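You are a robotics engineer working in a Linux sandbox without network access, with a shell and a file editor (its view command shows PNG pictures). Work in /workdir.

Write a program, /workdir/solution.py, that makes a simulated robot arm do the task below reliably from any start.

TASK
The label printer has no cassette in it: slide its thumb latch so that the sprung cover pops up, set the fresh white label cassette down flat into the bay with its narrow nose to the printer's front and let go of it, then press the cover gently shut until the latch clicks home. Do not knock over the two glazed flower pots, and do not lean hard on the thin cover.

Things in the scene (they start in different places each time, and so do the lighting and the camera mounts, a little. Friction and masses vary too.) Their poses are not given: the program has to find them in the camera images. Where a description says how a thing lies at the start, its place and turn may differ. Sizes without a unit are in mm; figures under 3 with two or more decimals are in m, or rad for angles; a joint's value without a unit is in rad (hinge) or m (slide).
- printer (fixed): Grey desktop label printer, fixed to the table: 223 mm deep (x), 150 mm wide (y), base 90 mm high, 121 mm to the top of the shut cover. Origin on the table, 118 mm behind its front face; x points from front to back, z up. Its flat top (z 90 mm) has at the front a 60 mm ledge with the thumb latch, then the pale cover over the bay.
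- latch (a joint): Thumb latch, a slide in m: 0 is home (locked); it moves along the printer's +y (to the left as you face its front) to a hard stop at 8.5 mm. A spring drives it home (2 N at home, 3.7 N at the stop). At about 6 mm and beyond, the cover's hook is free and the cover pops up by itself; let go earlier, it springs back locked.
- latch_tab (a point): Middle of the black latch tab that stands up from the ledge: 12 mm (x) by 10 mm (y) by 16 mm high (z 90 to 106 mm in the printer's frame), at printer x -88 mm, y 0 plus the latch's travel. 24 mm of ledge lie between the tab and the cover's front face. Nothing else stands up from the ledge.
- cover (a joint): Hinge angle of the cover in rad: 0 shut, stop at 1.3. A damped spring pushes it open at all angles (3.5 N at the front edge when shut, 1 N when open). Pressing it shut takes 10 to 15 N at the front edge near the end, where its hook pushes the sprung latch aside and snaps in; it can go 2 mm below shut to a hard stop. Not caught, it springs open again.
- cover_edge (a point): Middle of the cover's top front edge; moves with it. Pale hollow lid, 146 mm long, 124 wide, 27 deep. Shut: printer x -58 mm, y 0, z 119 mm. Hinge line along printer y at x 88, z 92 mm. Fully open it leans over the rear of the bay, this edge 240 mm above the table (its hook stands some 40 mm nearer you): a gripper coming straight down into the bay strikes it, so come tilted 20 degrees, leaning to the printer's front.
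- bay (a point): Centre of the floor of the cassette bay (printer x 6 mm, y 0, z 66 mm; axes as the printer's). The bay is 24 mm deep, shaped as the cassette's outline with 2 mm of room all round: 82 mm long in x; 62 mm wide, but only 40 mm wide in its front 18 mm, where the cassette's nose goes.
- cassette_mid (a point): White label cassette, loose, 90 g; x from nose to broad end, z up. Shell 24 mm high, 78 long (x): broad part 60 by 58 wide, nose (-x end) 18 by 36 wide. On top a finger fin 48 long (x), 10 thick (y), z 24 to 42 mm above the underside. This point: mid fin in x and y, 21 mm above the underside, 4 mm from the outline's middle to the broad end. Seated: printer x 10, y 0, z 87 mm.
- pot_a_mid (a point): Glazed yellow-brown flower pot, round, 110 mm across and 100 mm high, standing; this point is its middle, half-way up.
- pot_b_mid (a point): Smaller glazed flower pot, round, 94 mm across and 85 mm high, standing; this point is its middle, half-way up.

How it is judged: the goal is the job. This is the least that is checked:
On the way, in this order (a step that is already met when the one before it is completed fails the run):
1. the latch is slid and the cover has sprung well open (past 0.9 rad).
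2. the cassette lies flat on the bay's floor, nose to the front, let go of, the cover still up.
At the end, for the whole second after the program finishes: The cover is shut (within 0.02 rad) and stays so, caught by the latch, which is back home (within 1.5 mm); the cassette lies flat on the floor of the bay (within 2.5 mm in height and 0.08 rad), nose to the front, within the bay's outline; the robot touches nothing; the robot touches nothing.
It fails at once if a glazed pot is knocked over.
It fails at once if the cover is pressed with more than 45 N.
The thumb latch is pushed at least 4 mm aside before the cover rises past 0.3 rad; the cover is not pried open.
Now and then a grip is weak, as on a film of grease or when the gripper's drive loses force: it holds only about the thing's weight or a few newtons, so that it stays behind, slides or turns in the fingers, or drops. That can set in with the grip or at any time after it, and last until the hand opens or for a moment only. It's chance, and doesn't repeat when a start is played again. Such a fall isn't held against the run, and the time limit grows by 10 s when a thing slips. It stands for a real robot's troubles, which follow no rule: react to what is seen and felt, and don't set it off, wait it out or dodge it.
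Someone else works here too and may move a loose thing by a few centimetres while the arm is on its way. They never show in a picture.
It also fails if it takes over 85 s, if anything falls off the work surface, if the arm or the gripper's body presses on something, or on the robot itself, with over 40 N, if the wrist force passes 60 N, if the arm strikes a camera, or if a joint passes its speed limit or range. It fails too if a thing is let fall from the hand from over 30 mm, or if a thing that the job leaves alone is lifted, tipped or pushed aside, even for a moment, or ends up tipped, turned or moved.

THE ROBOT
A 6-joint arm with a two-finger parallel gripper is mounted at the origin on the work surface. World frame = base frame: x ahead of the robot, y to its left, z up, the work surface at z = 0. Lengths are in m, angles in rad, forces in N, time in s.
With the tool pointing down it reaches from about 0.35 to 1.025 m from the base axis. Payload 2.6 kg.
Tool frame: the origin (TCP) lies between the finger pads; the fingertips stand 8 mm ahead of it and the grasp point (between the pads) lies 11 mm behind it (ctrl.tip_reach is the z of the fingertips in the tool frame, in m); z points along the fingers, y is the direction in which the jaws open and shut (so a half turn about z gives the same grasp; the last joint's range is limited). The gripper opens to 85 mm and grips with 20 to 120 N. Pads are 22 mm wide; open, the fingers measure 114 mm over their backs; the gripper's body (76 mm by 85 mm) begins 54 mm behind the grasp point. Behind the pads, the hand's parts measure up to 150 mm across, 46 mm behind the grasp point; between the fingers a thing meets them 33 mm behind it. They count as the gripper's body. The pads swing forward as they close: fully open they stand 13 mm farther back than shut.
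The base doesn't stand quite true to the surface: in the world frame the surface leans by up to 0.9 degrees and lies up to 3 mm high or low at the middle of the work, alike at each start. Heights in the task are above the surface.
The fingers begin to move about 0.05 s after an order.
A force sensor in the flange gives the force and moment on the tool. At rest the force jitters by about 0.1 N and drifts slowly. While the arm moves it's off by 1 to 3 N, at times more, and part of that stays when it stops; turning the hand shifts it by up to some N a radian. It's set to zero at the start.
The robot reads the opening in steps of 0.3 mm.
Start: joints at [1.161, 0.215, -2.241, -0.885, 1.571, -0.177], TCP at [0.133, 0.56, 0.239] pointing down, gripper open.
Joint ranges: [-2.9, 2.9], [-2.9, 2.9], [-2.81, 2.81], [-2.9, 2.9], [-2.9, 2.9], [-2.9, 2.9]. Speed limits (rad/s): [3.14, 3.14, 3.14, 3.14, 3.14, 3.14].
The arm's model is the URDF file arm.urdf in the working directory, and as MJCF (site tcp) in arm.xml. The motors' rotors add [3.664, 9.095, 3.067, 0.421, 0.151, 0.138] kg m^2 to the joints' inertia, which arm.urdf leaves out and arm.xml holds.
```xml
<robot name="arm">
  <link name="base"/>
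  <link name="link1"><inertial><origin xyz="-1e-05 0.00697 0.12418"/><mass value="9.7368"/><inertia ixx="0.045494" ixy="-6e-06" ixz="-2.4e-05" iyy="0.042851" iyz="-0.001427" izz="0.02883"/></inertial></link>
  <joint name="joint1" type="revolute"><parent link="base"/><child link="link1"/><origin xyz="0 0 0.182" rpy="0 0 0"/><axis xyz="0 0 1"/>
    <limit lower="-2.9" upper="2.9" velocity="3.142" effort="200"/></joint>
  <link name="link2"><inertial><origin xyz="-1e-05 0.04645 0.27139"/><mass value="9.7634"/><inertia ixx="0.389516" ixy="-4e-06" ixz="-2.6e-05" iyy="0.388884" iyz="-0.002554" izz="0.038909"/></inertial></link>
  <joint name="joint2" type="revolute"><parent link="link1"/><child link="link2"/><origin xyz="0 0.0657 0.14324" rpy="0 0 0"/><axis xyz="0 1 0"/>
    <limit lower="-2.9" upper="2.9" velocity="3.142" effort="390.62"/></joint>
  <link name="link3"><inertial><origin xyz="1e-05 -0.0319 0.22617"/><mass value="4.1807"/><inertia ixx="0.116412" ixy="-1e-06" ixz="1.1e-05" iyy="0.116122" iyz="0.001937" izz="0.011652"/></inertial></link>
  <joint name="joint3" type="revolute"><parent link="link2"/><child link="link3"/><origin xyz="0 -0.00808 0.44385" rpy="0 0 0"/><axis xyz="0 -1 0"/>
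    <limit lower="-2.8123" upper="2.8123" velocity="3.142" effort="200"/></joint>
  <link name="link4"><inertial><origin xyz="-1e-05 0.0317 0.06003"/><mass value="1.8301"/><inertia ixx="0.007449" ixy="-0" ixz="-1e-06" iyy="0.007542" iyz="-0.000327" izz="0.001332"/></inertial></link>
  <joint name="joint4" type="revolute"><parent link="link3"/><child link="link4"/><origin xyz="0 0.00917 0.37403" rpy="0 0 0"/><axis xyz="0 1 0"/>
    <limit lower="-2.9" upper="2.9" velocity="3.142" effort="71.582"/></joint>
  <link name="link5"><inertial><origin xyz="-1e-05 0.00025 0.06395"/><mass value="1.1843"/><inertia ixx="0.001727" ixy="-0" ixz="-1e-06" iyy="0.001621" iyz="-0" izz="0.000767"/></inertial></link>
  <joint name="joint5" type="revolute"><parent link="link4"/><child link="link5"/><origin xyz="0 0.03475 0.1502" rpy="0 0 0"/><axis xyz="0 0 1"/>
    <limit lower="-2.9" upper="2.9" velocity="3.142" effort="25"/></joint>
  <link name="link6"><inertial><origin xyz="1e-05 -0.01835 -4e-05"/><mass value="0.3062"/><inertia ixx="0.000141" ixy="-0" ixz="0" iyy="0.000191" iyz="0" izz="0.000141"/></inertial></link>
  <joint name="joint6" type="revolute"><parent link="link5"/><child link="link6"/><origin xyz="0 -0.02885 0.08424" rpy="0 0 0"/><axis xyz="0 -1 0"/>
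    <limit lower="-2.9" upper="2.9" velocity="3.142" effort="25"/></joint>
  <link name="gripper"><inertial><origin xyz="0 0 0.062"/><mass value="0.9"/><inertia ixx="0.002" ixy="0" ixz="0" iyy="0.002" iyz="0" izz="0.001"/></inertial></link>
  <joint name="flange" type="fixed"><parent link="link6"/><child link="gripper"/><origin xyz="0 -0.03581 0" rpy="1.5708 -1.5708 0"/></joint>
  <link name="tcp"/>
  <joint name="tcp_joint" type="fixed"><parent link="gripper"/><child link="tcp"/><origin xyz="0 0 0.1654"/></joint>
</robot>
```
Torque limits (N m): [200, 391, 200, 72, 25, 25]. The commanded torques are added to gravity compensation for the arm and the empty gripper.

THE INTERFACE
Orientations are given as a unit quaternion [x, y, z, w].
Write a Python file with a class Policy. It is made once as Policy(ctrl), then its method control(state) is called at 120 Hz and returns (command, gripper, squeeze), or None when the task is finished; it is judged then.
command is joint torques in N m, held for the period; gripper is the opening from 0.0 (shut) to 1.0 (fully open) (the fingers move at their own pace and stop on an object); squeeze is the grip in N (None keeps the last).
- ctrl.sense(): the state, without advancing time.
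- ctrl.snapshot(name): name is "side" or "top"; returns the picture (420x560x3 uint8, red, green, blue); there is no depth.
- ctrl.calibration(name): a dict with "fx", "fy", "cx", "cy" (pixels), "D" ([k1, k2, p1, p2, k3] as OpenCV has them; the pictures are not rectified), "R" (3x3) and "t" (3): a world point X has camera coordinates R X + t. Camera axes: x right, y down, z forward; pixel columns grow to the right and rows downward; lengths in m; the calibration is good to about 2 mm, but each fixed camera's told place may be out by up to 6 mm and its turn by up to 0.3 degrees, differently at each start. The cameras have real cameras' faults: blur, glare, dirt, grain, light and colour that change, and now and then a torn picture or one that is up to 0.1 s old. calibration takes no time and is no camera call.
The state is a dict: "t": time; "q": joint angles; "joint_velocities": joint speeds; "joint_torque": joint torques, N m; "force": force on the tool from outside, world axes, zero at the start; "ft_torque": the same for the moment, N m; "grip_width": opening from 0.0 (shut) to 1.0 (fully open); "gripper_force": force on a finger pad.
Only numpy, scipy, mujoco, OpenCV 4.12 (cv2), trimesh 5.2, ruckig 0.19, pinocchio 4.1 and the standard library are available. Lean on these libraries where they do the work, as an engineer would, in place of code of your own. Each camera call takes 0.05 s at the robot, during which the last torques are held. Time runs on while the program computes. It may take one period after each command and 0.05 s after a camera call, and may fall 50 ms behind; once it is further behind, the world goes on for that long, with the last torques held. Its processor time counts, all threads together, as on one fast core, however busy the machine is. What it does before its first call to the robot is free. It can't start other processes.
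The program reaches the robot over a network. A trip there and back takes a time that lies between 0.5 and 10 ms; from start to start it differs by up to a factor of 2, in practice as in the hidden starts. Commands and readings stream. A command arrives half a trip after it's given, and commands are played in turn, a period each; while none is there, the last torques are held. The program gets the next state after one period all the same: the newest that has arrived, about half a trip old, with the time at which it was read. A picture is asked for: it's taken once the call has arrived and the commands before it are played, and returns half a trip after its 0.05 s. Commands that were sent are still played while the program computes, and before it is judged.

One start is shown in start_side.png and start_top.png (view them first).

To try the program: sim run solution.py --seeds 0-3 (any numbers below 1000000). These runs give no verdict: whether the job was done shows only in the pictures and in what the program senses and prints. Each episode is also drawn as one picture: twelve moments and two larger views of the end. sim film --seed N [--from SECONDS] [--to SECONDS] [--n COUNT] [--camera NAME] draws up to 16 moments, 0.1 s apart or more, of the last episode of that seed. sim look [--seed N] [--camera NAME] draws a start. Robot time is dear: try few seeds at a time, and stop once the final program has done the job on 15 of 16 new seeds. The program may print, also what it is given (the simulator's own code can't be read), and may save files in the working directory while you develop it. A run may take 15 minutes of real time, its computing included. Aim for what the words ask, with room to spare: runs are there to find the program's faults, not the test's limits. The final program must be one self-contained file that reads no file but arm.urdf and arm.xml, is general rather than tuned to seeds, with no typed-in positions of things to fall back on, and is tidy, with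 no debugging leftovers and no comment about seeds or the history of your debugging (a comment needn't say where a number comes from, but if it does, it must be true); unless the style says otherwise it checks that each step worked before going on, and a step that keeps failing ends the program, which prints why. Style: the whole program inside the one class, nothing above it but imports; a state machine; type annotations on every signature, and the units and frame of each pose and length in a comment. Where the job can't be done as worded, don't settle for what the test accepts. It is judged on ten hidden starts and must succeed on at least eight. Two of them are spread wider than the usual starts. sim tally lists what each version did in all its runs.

```bash
cd /workdir; ls -la; cat arm.xml; sim --help; nproc
```

View /workdir/start_side.png

View /workdir/start_top.png

```text
total 688
drwxr-xr-x  3 agent agent   4096 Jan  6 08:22 .
drwxr-xr-x 23 root  root    4096 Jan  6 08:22 ..
-rw-r--r--  1 agent agent   3045 Jan  1  1970 arm.urdf
-rw-r--r--  1 agent agent   2092 Jan  1  1970 arm.xml
drwxr-xr-x  2 agent agent   4096 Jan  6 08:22 pics
-rw-r--r--  1 agent agent 338634 Jan  1  1970 start_side.png
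-rw-r--r--  1 agent agent 341797 Jan  1  1970 start_top.png
<mujoco model="arm">
  <compiler angle="radian" eulerseq="XYZ"/>
  <worldbody>
    <body name="link1" pos="0 0 0.182" euler="0 0 0">
      <joint name="joint1" axis="0 0 1" range="-2.9 2.9" armature="3.66"/>
      <inertial pos="-1e-05 0.00697 0.12418" mass="9.7368" fullinertia="0.045494 0.042851 0.02883 -6e-06 -2.4e-05 -0.001427"/>
      <body name="link2" pos="0 0.0657 0.14324" euler="0 0 0">
        <joint name="joint2" axis="0 1 0" range="-2.9 2.9" armature="9.1"/>
        <inertial pos="-1e-05 0.04645 0.27139" mass="9.7634" fullinertia="0.389516 0.388884 0.038909 -4e-06 -2.6e-05 -0.002554"/>
        <body name="link3" pos="0 -0.00808 0.44385" euler="0 0 0">
          <joint name="joint3" axis="0 -1 0" range="-2.8123 2.8123" armature="3.07"/>
          <inertial pos="1e-05 -0.0319 0.22617" mass="4.1807" fullinertia="0.116412 0.116122 0.011652 -1e-06 1.1e-05 0.001937"/>
          <body name="link4" pos="0 0.00917 0.37403" euler="0 0 0">
            <joint name="joint4" axis="0 1 0" range="-2.9 2.9" armature="0.421"/>
            <inertial pos="-1e-05 0.0317 0.06003" mass="1.8301" fullinertia="0.007449 0.007542 0.001332 -0 -1e-06 -0.000327"/>
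            <body name="link5" pos="0 0.03475 0.1502" euler="0 0 0">
              <joint name="joint5" axis="0 0 1" range="-2.9 2.9" armature="0.151"/>
              <inertial pos="-1e-05 0.00025 0.06395" mass="1.1843" fullinertia="0.001727 0.001621 0.000767 -0 -1e-06 -0"/>
              <body name="link6" pos="0 -0.02885 0.08424" euler="0 0 0">
                <joint name="joint6" axis="0 -1 0" range="-2.9 2.9" armature="0.138"/>
                <inertial pos="1e-05 -0.01835 -4e-05" mass="0.3062" fullinertia="0.000141 0.000191 0.000141 -0 0 0"/>
                <body name="gripper" pos="0 -0.03581 0" euler="1.5708 -1.5708 0">
                  <inertial pos="0 0 0.062" mass="0.9" diaginertia="0.002 0.002 0.001"/>
                  <site name="tcp" pos="0 0 0.1654"/>
                </body>
              </body>
            </body>
          </body>
        </body>
      </body>
    </body>
  </worldbody>
</mujoco>usage: sim [-h] {run,look,film,tally} ...

positional arguments:
  {run,look,film,tally}

options:
  -h, --help            show this help message and exit
4
```

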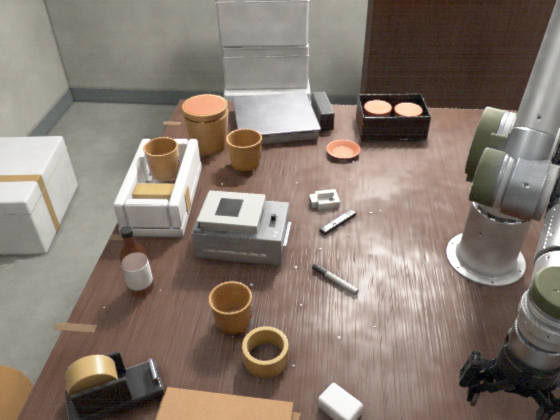

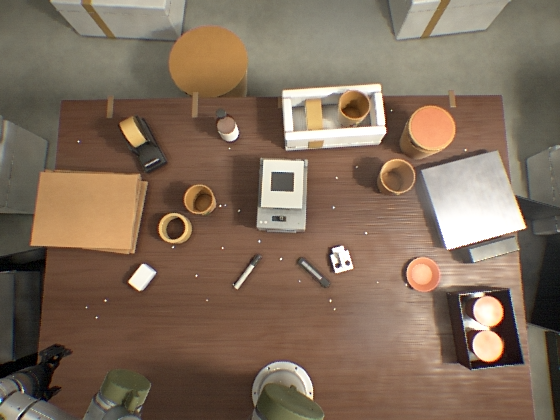

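```bash
cd /workdir; for c in run look film tally; do sim $c --help; done; sim look --seed 1; ls pics; python -c "import sys; print(sys.version)"; python -c "import matplotlib; print('mpl')"
```

```text
usage: sim run [-h] [--seeds SEEDS] [--film] program

positional arguments:
  program

options:
  -h, --help     show this help message and exit
  --seeds SEEDS
  --film
usage: sim look [-h] [--seed SEED] [--camera CAMERA]

options:
  -h, --help       show this help message and exit
  --seed SEED
  --camera CAMERA
usage: sim film [-h] [--seed SEED] [--from START] [--to STOP] [--n N]
                [--camera CAMERA]

options:
  -h, --help       show this help message and exit
  --seed SEED
  --from START
  --to STOP
  --n N
  --camera CAMERA
usage: sim tally [-h] [program]

positional arguments:
  program

options:
  -h, --help  show this help message and exit
picture: /workdir/pics/look_1.png
look_1.png
3.13.15 (main, Aug  5 2026, 12:25:43) [GCC 15.3.0]
Traceback (most recent call last):
  File "<string>", line 1, in <module>
    import matplotlib; print('mpl')
    ^^^^^^^^^^^^^^^^^
ModuleNotFoundError: No module named 'matplotlib'
```

View /workdir/pics/look_1.png

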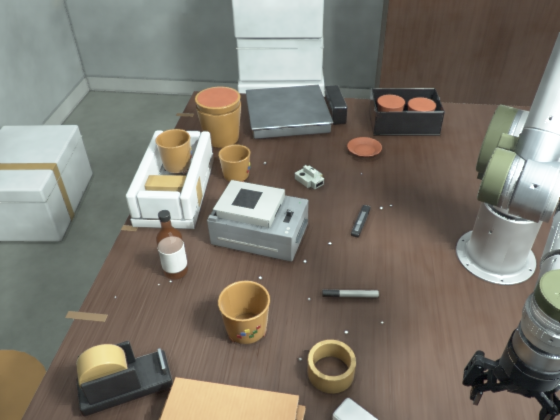

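```bash
cd /workdir; mkdir -p data; cat > cap.py <<'E'
import numpy as np, pickle, glob, time
class Policy:
    def __init__(s, ctrl):
        s.c=ctrl; s.n=0; s.d={'side':[], 'top':[], 'st':[]}
        print([a for a in dir(ctrl) if not a.startswith('_')], ctrl.tip_reach)
        s.d['cal']={k:ctrl.calibration(k) for k in('side','top')}
    def control(s, st):
        s.n+=1
        s.d['st'].append(st)
        if s.n in (2,4,6,8):
            for k in('side','top'): s.d[k].append(s.c.snapshot(k))
        if s.n>9:
            i=len(glob.glob('/workdir/data/cap_*.pkl'))
            pickle.dump(s.d,open(f'/workdir/data/cap_{i:02d}.pkl','wb'))
            if i<2: print(s.d['cal'], st)
            return None
        return -10*np.array(st['joint_velocities'])*np.array([5,5,3,1,.3,.3]),1.0,None
E
time sim run cap.py --seeds 0-3; ls data pics
```

```text
seed 0: ran (1.78 s)
  peaks (forces smoothed over 0.04 s; joint_speed as a share of its limit): {'wrist_N': 0.84, 'joint_speed': 0.01}
  printed:
    ['IKError', 'calibration', 'sense', 'snapshot', 'tip_reach'] 0.008
seed 1: ran (1.78 s)
  peaks (forces smoothed over 0.04 s; joint_speed as a share of its limit): {'wrist_N': 0.84, 'joint_speed': 0.01}
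  printed:
    ['IKError', 'calibration', 'sense', 'snapshot', 'tip_reach'] 0.008
    {'side': {'fx': 534.1700000000001, 'fy': 533.925, 'cx': 279.12666666666667, 'cy': 208.36833333333334, 'D': array([0., 0., 0., 0., 0.]), 'R': array([[-0.99166771, -0.1283733 , -0.0107451 ],
           [-0.07647925,  0.6538027 , -0.75279011],
           [ 0.10366333, -0.74569586, -0.65817292]]), 't': array([0.54015902, 0.12144268, 1.3434005 ])}, 'top': {'fx': 377.475, 'fy': 377.06666666666666, 'cx': 287.94083333333333, 'cy': 210.02499999999998, 'D': array([-5.457e-02,  6.415e-02,  2.800e-04, -1.000e-05, -2.073e-02]), 'R': array([[-0.02005993, -0.99966796, -0.0161732 ],
           [-0.99021313,  0.02209966, -0.1378026 ],
           [ 0.13811427,  0.01325061, -0.99032766]]), 't': array([-7.15317954e-04,  5.52935203e-01,  1.18258343e+00])}} {'t': 0.4833, 'q': array([ 1.16059454,  0.22111651, -2.24655052, -0.88147291,  1.57082681,
           -0.17750282]), 'joint_velocities': array([-0.00030424,  0.00045025, -0.00123199,  0.00075224,  0.00021876,
           -0.00121837]), 'joint_torque': array([-2.96784273e-01, -3.58184225e+01,  2.16134967e+01, -6.29071830e+00,
            3.94345098e-03,  6.90681345e-03]), 'force': array([ 0.01427453, -0.06149613, -0.39667018]), 'ft_torque': array([-0.00809661, -0.00137448, -0.00458174]), 'gripper_force': 0.0, 'grip_width': 1.0018735362997657}
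seed 2: ran (1.78 s)
  peaks (forces smoothed over 0.04 s; joint_speed as a share of its limit): {'wrist_N': 0.84, 'joint_speed': 0.01}
  printed:
    ['IKError', 'calibration', 'sense', 'snapshot', 'tip_reach'] 0.008
seed 3: ran (1.78 s)
  peaks (forces smoothed over 0.04 s; joint_speed as a share of its limit): {'wrist_N': 0.84, 'joint_speed': 0.01}
  printed:
    ['IKError', 'calibration', 'sense', 'snapshot', 'tip_reach'] 0.008
    {'side': {'fx': 534.1700000000001, 'fy': 533.925, 'cx': 279.12666666666667, 'cy': 208.36833333333334, 'D': array([0., 0., 0., 0., 0.]), 'R': array([[-0.98805652, -0.15353663,  0.01306951],
           [-0.10730144,  0.62467793, -0.7734752 ],
           [ 0.11059254, -0.76563959, -0.63369181]]), 't': array([0.52205804, 0.16451179, 1.33746957])}, 'top': {'fx': 377.475, 'fy': 377.06666666666666, 'cx': 287.94083333333333, 'cy': 210.02499999999998, 'D': array([-5.457e-02,  6.415e-02,  2.800e-04, -1.000e-05, -2.073e-02]), 'R': array([[ 0.02318676, -0.999523  , -0.02039972],
           [-0.99437143, -0.02094755, -0.10385886],
           [ 0.10338199,  0.02269305, -0.99438282]]), 't': array([-0.01241926,  0.53595862,  1.20472068])}} {'t': 0.4833, 'q': array([ 1.16056316,  0.22110192, -2.24655684, -0.88146972,  1.5708349 ,
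           -0.17750214]), 'joint_velocities': array([ 1.86335065e-04,  2.18239848e-04,  7.91790019e-05,  7.49723577e-04,
           -5.90284505e-04, -2.39875935e-04]), 'joint_torque': array([-3.23593616e-01, -3.58185987e+01,  2.16231489e+01, -6.29967894e+00,
           -6.22068187e-03,  2.38957419e-03]), 'force': array([-0.18182558, -0.12290396, -0.25096023]), 'ft_torque': array([-0.00581165,  0.00066265,  0.00411345]), 'gripper_force': 0.0, 'grip_width': 1.0018735362997657}
seed 0 drawn, picture: /workdir/pics/film_4_0.png
seed 1 drawn, picture: /workdir/pics/film_4_1.png
seed 2 drawn, picture: /workdir/pics/film_4_2.png
seed 3 drawn, picture: /workdir/pics/film_4_3.png
4 run
data:
cap_00.pkl
cap_01.pkl
cap_02.pkl
cap_03.pkl

pics:
film_4_0.png
film_4_1.png
film_4_2.png
film_4_3.png
look_1.png

real	0m7.610s
user	0m0.027s
sys	0m0.007s
```

```bash
cd /workdir; sed -i "s|i=len(glob.*|i=int(abs(s.d['cal']['top']['t'][1])*1e7)%100000|; s|if i<2.*|print('id',i)|; s|print(\[a for.*||" cap.py; sed -i 's/{i:02d}/{i}/' cap.py; rm data/*; sim run cap.py --seeds 0-15 | grep -E "^seed.*ran|id" | paste - - | awk '{gsub(":","",$2); print $2,$NF}' | while read s i; do mv data/cap_$i.pkl data/s$s.pkl; done; ls data
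cat > mont.py <<'E'
import pickle,cv2,numpy as np
for cam,(x0,x1,y0,y1) in dict(top=(170,410,110,330),side=(160,400,120,340)).items():
    ims=[]
    for s in range(16):
        d=pickle.load(open(f'data/s{s}.pkl','rb'))
        im=cv2.resize(d[cam][0][y0:y1,x0:x1,::-1],None,fx=2,fy=2,interpolation=cv2.INTER_CUBIC)
        cv2.putText(im,str(s),(5,25),0,1,(0,255,0),2); ims.append(im)
    cv2.imwrite(f'm_{cam}.png',np.vstack([np.hstack(ims[i:i+4]) for i in range(0,16,4)]))
E
python mont.py
```

View /workdir/m_top.png

View /workdir/m_side.png

```text
s0.pkl
s1.pkl
s10.pkl
s11.pkl
s12.pkl
s13.pkl
s14.pkl
s15.pkl
s2.pkl
s3.pkl
s4.pkl
s5.pkl
s6.pkl
s7.pkl
s8.pkl
s9.pkl
```

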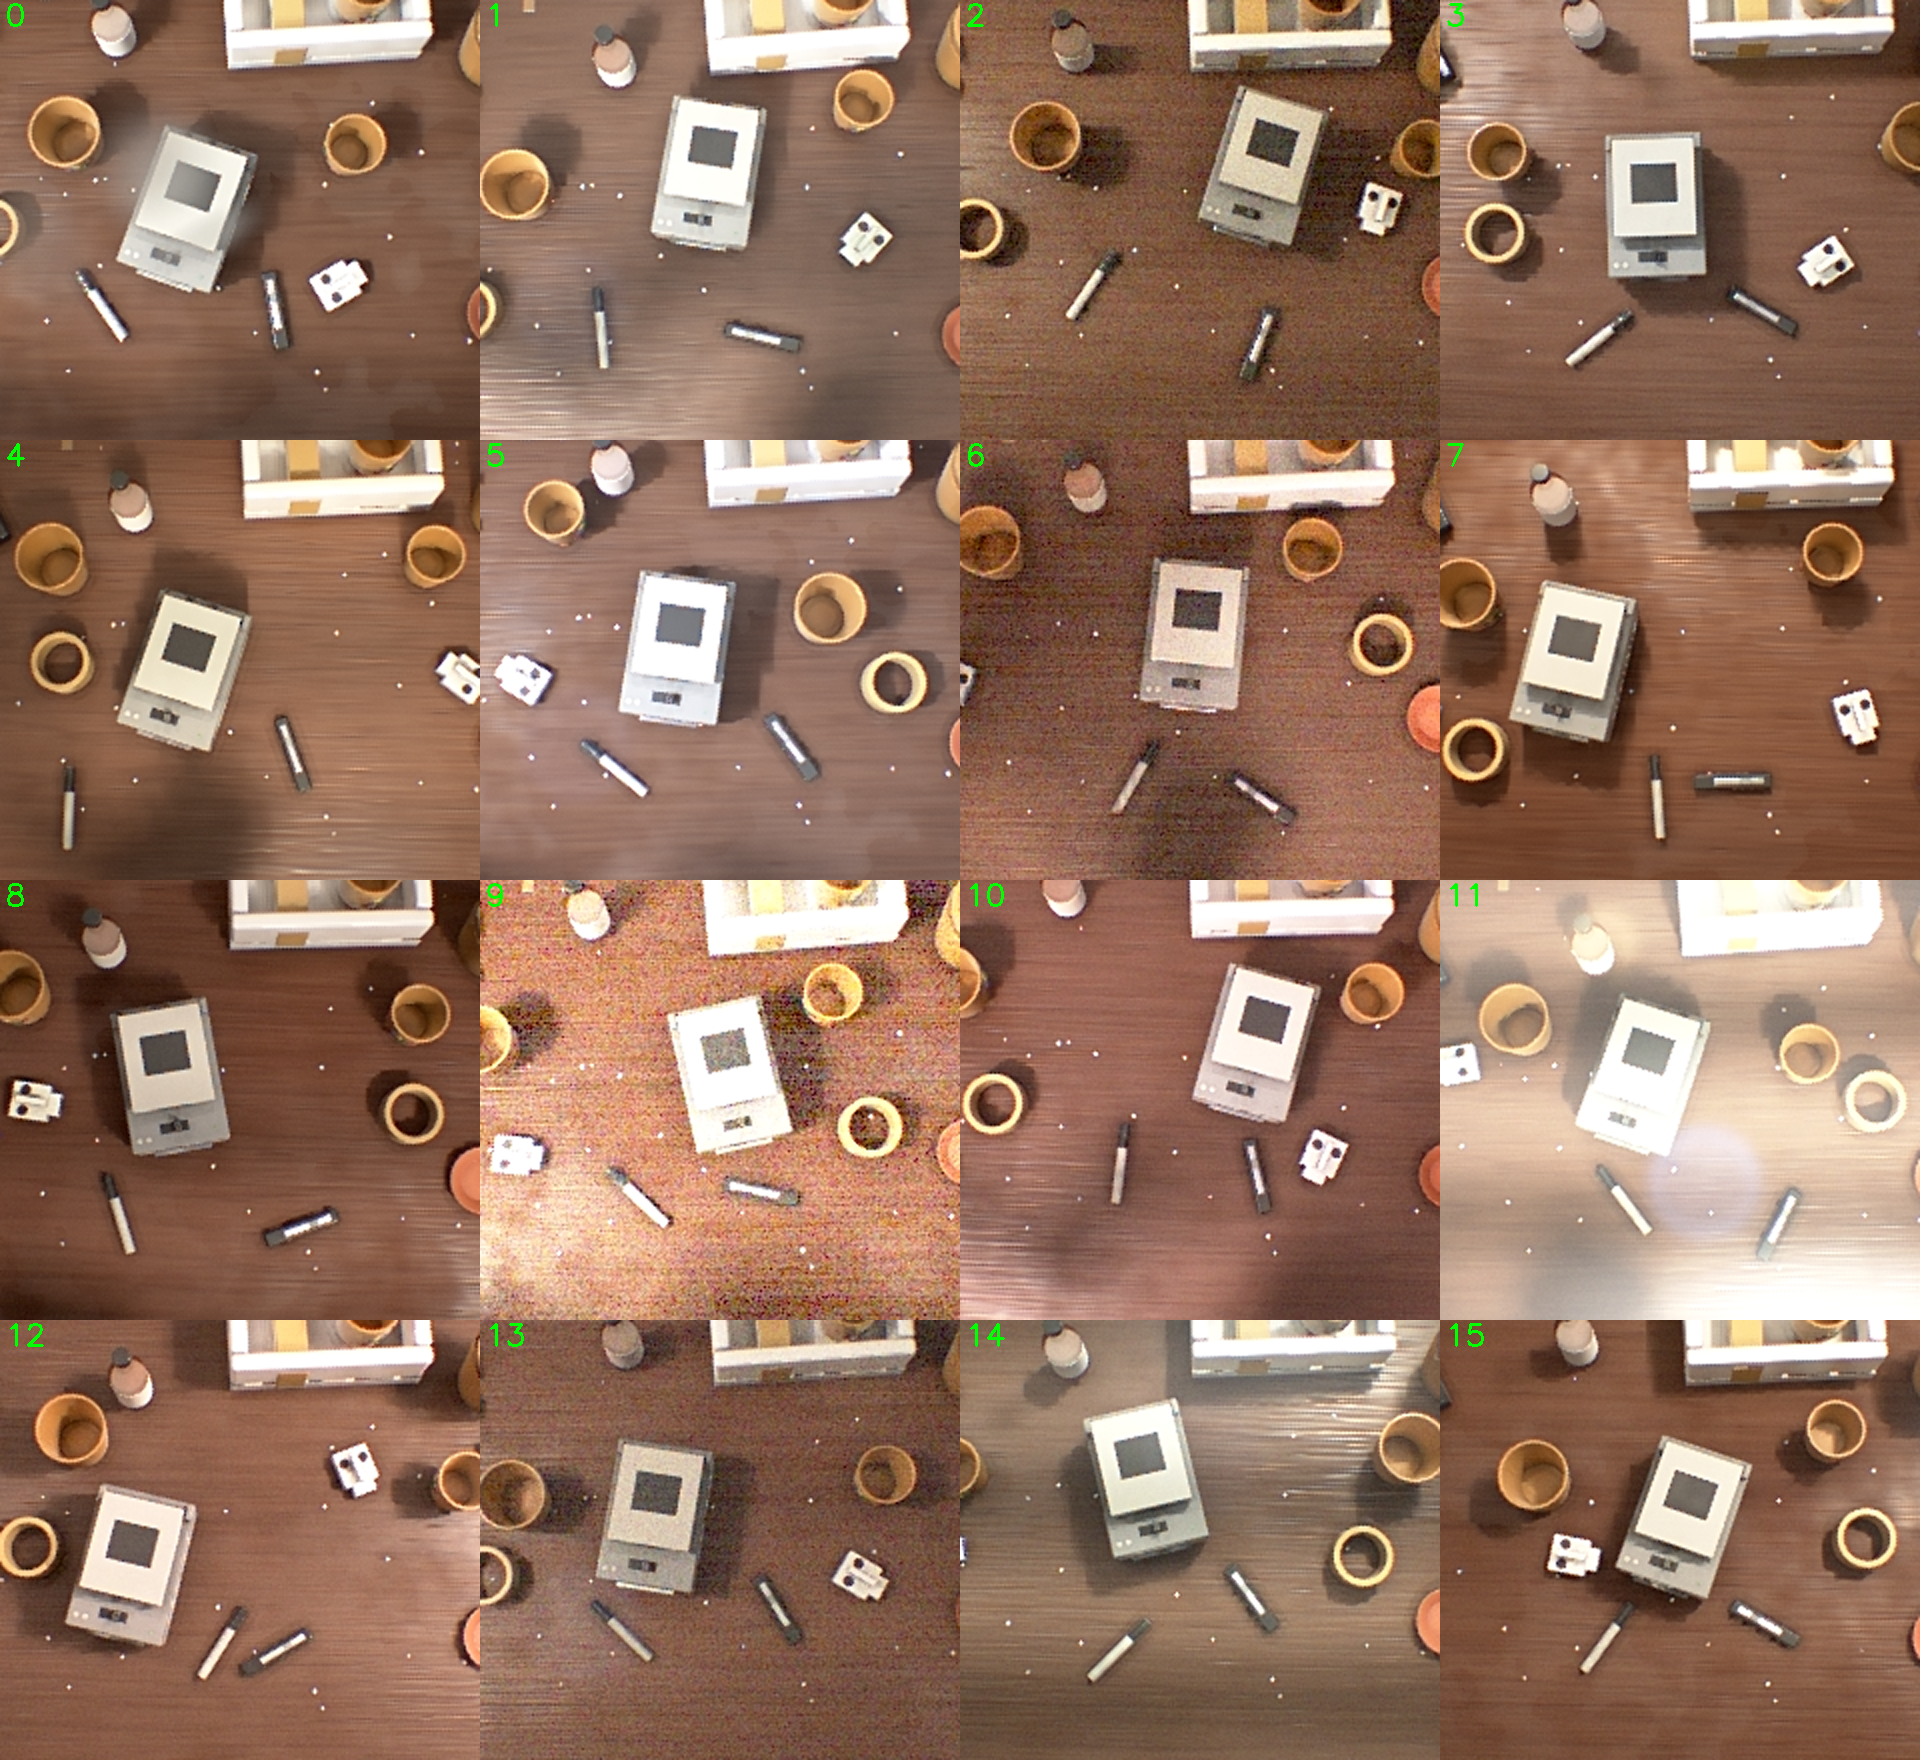

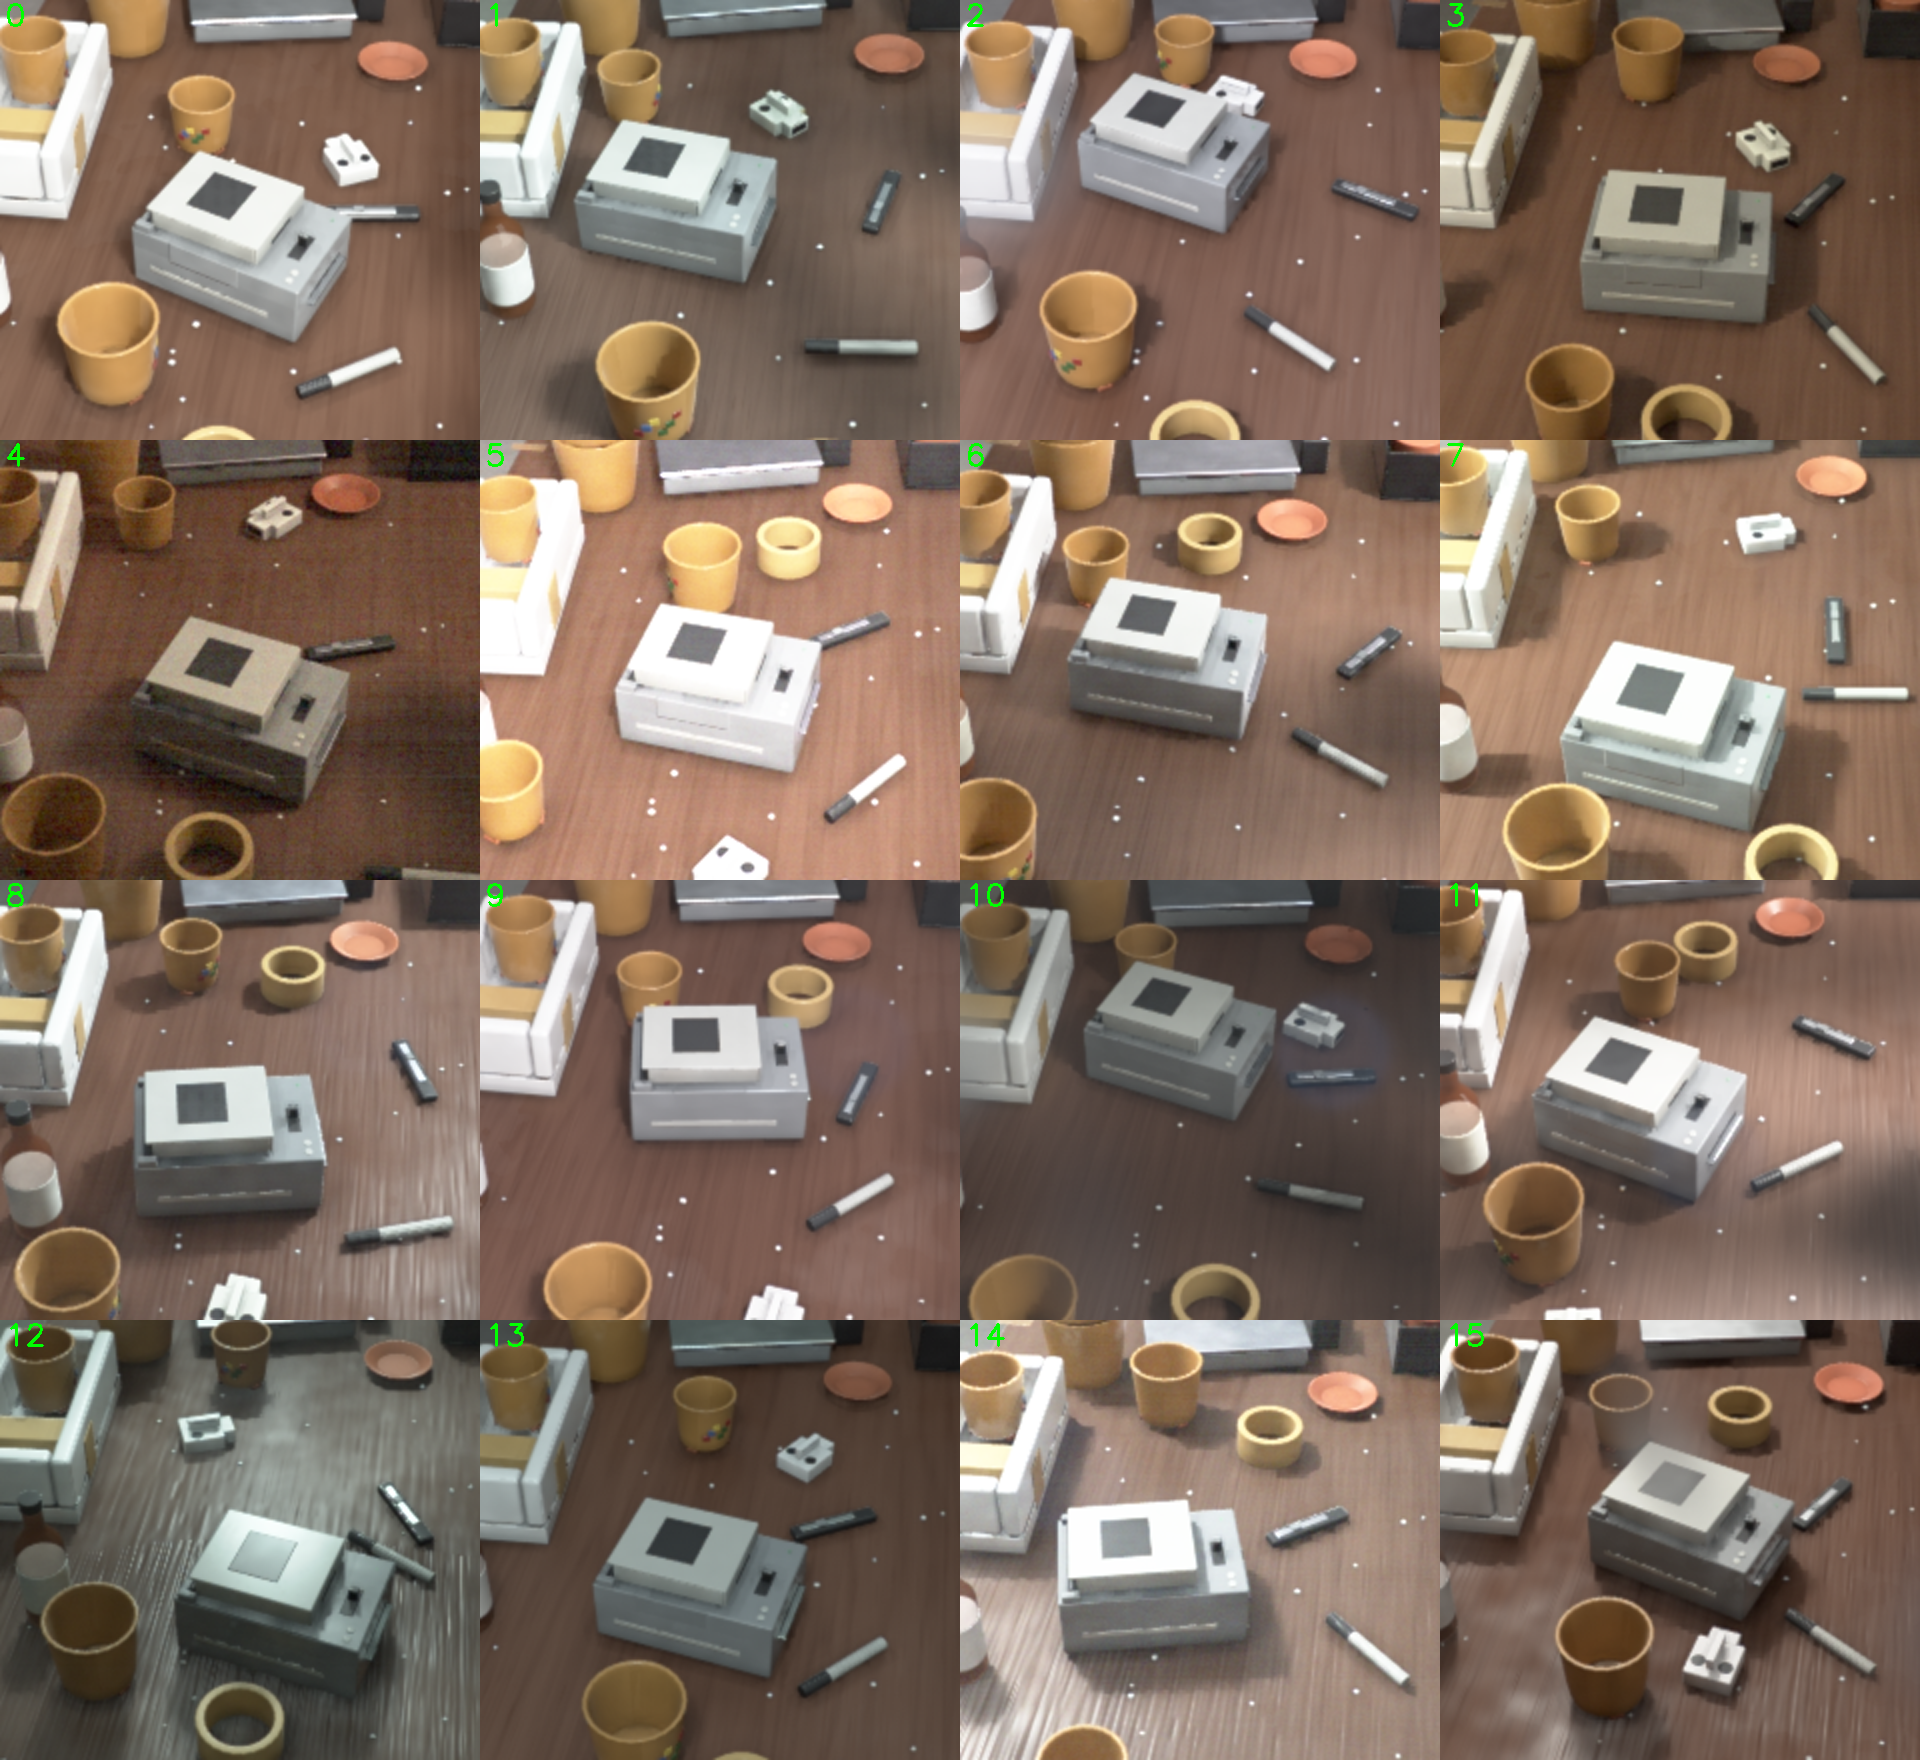

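```bash
cd /workdir; cat > z.py <<'E'
import pickle,cv2,numpy as np
def crop(s,cam,cx,cy,r,k):
    d=pickle.load(open(f'data/s{s}.pkl','rb')); im=np.mean(d[cam],0)[...,::-1].astype(np.uint8)
    return cv2.resize(im[cy-r:cy+r,cx-r:cx+r],(k,k),interpolation=cv2.INTER_CUBIC)
a=np.hstack([crop(3,'top',278,212,48,640),crop(3,'side',279,243,56,640),crop(0,'side',282,243,60,640)])
b=np.hstack([crop(3,'top',363,240,20,384),crop(8,'top',187,220,20,384),crop(1,'side',309,177,22,384),crop(15,'side',297,290,24,384),crop(7,'side',323,167,22,384)])
cv2.imwrite('z.png',np.vstack([a,b]))
for s in range(16):
    d=pickle.load(open(f'data/s{s}.pkl','rb'))
    print(s,[np.round(-d['cal'][c]['R'].T@d['cal'][c]['t'],3) for c in('top','side')],[[round(float(np.abs(i.astype(float)-np.median(d[c],0)).mean()),1) for i in d[c]] for c in('top','side')])
print([x['t'] for x in d['st']]); print(np.array([x['q'] for x in d['st']]))
E
python z.py
```

View /workdir/z.png

View /workdir/pics/film_4_0.png

```text
0 [array([ 0.402, -0.039,  1.226]), array([0.406, 0.978, 0.967])] [[0.6, 0.6, 0.6, 3.1], [0.2, 0.2, 4.1, 0.2]]
1 [array([ 0.384, -0.029,  1.247]), array([0.406, 0.992, 0.981])] [[1.4, 1.1, 1.1, 0.8], [1.7, 1.1, 0.4, 1.1]]
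2 [array([ 0.396, -0.012,  1.253]), array([0.402, 0.995, 1.003])] [[5.2, 5.4, 5.3, 5.2], [2.7, 0.2, 0.2, 0.2]]
3 [array([ 0.409, -0.029,  1.253]), array([0.386, 1.001, 0.968])] [[1.8, 1.6, 1.7, 1.6], [0.6, 0.6, 1.1, 0.6]]
4 [array([ 0.385, -0.042,  1.251]), array([0.421, 0.964, 0.995])] [[1.3, 0.9, 2.9, 4.0], [2.9, 3.0, 2.8, 2.8]]
5 [array([ 0.394, -0.017,  1.238]), array([0.389, 0.988, 0.987])] [[0.6, 1.4, 0.5, 0.8], [1.3, 1.2, 1.2, 1.2]]
6 [array([ 0.421, -0.043,  1.24 ]), array([0.406, 0.978, 0.98 ])] [[5.9, 6.1, 6.1, 5.9], [4.2, 2.1, 1.7, 4.1]]
7 [array([ 0.381, -0.038,  1.231]), array([0.388, 0.973, 0.987])] [[0.6, 0.6, 1.3, 6.1], [1.3, 1.7, 1.9, 2.8]]
8 [array([ 0.416, -0.02 ,  1.243]), array([0.421, 0.979, 1.005])] [[2.5, 1.4, 3.0, 2.4], [0.5, 4.2, 0.5, 0.5]]
9 [array([ 0.395, -0.029,  1.252]), array([0.419, 0.994, 0.99 ])] [[10.3, 10.2, 12.0, 10.2], [0.4, 0.6, 0.2, 0.3]]
10 [array([ 0.421, -0.038,  1.257]), array([0.423, 0.996, 1.006])] [[1.8, 2.8, 1.8, 1.8], [3.8, 2.7, 0.9, 1.9]]
11 [array([ 0.391, -0.037,  1.258]), array([0.413, 0.975, 1.009])] [[4.1, 4.2, 11.4, 6.3], [6.1, 10.7, 5.6, 5.8]]
12 [array([ 0.404, -0.022,  1.24 ]), array([0.389, 0.996, 1.   ])] [[2.2, 1.7, 2.5, 4.7], [2.3, 4.1, 1.5, 1.5]]
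13 [array([ 0.419, -0.032,  1.254]), array([0.393, 0.984, 0.997])] [[5.1, 5.1, 5.1, 5.1], [0.9, 0.9, 0.7, 2.4]]
14 [array([ 0.415, -0.029,  1.245]), array([0.397, 0.974, 0.985])] [[3.5, 3.1, 7.9, 4.8], [1.4, 3.9, 2.0, 1.1]]
15 [array([ 0.392, -0.025,  1.253]), array([0.401, 0.989, 0.997])] [[1.3, 1.3, 1.3, 1.3], [0.6, 1.1, 0.4, 0.4]]
[0.0, 0.0083, 0.1167, 0.125, 0.2333, 0.2417, 0.35, 0.3583, 0.475, 0.4833]
[[ 1.16062051  0.22095797 -2.24642742 -0.88159011  1.57084655 -0.17749724]
 [ 1.16061918  0.22095305 -2.2464374  -0.8815616   1.57082664 -0.17748934]
 [ 1.16058183  0.22116205 -2.24657341 -0.88146299  1.57083192 -0.17749285]
 [ 1.16055802  0.22113706 -2.24656011 -0.88148047  1.57082018 -0.17750698]
 [ 1.16056094  0.22115461 -2.24657426 -0.88145816  1.57083103 -0.17749844]
 [ 1.16057494  0.22112987 -2.24660792 -0.88144341  1.57082512 -0.17748931]
 [ 1.16057618  0.22108683 -2.24655657 -0.88148164  1.57082678 -0.17750091]
 [ 1.16057414  0.22109059 -2.24655888 -0.88147128  1.57082814 -0.17748926]
 [ 1.16056661  0.22111315 -2.24655459 -0.88148061  1.57082691 -0.17751151]
 [ 1.16057593  0.22112034 -2.24656307 -0.88147364  1.57081705 -0.17750409]]
```

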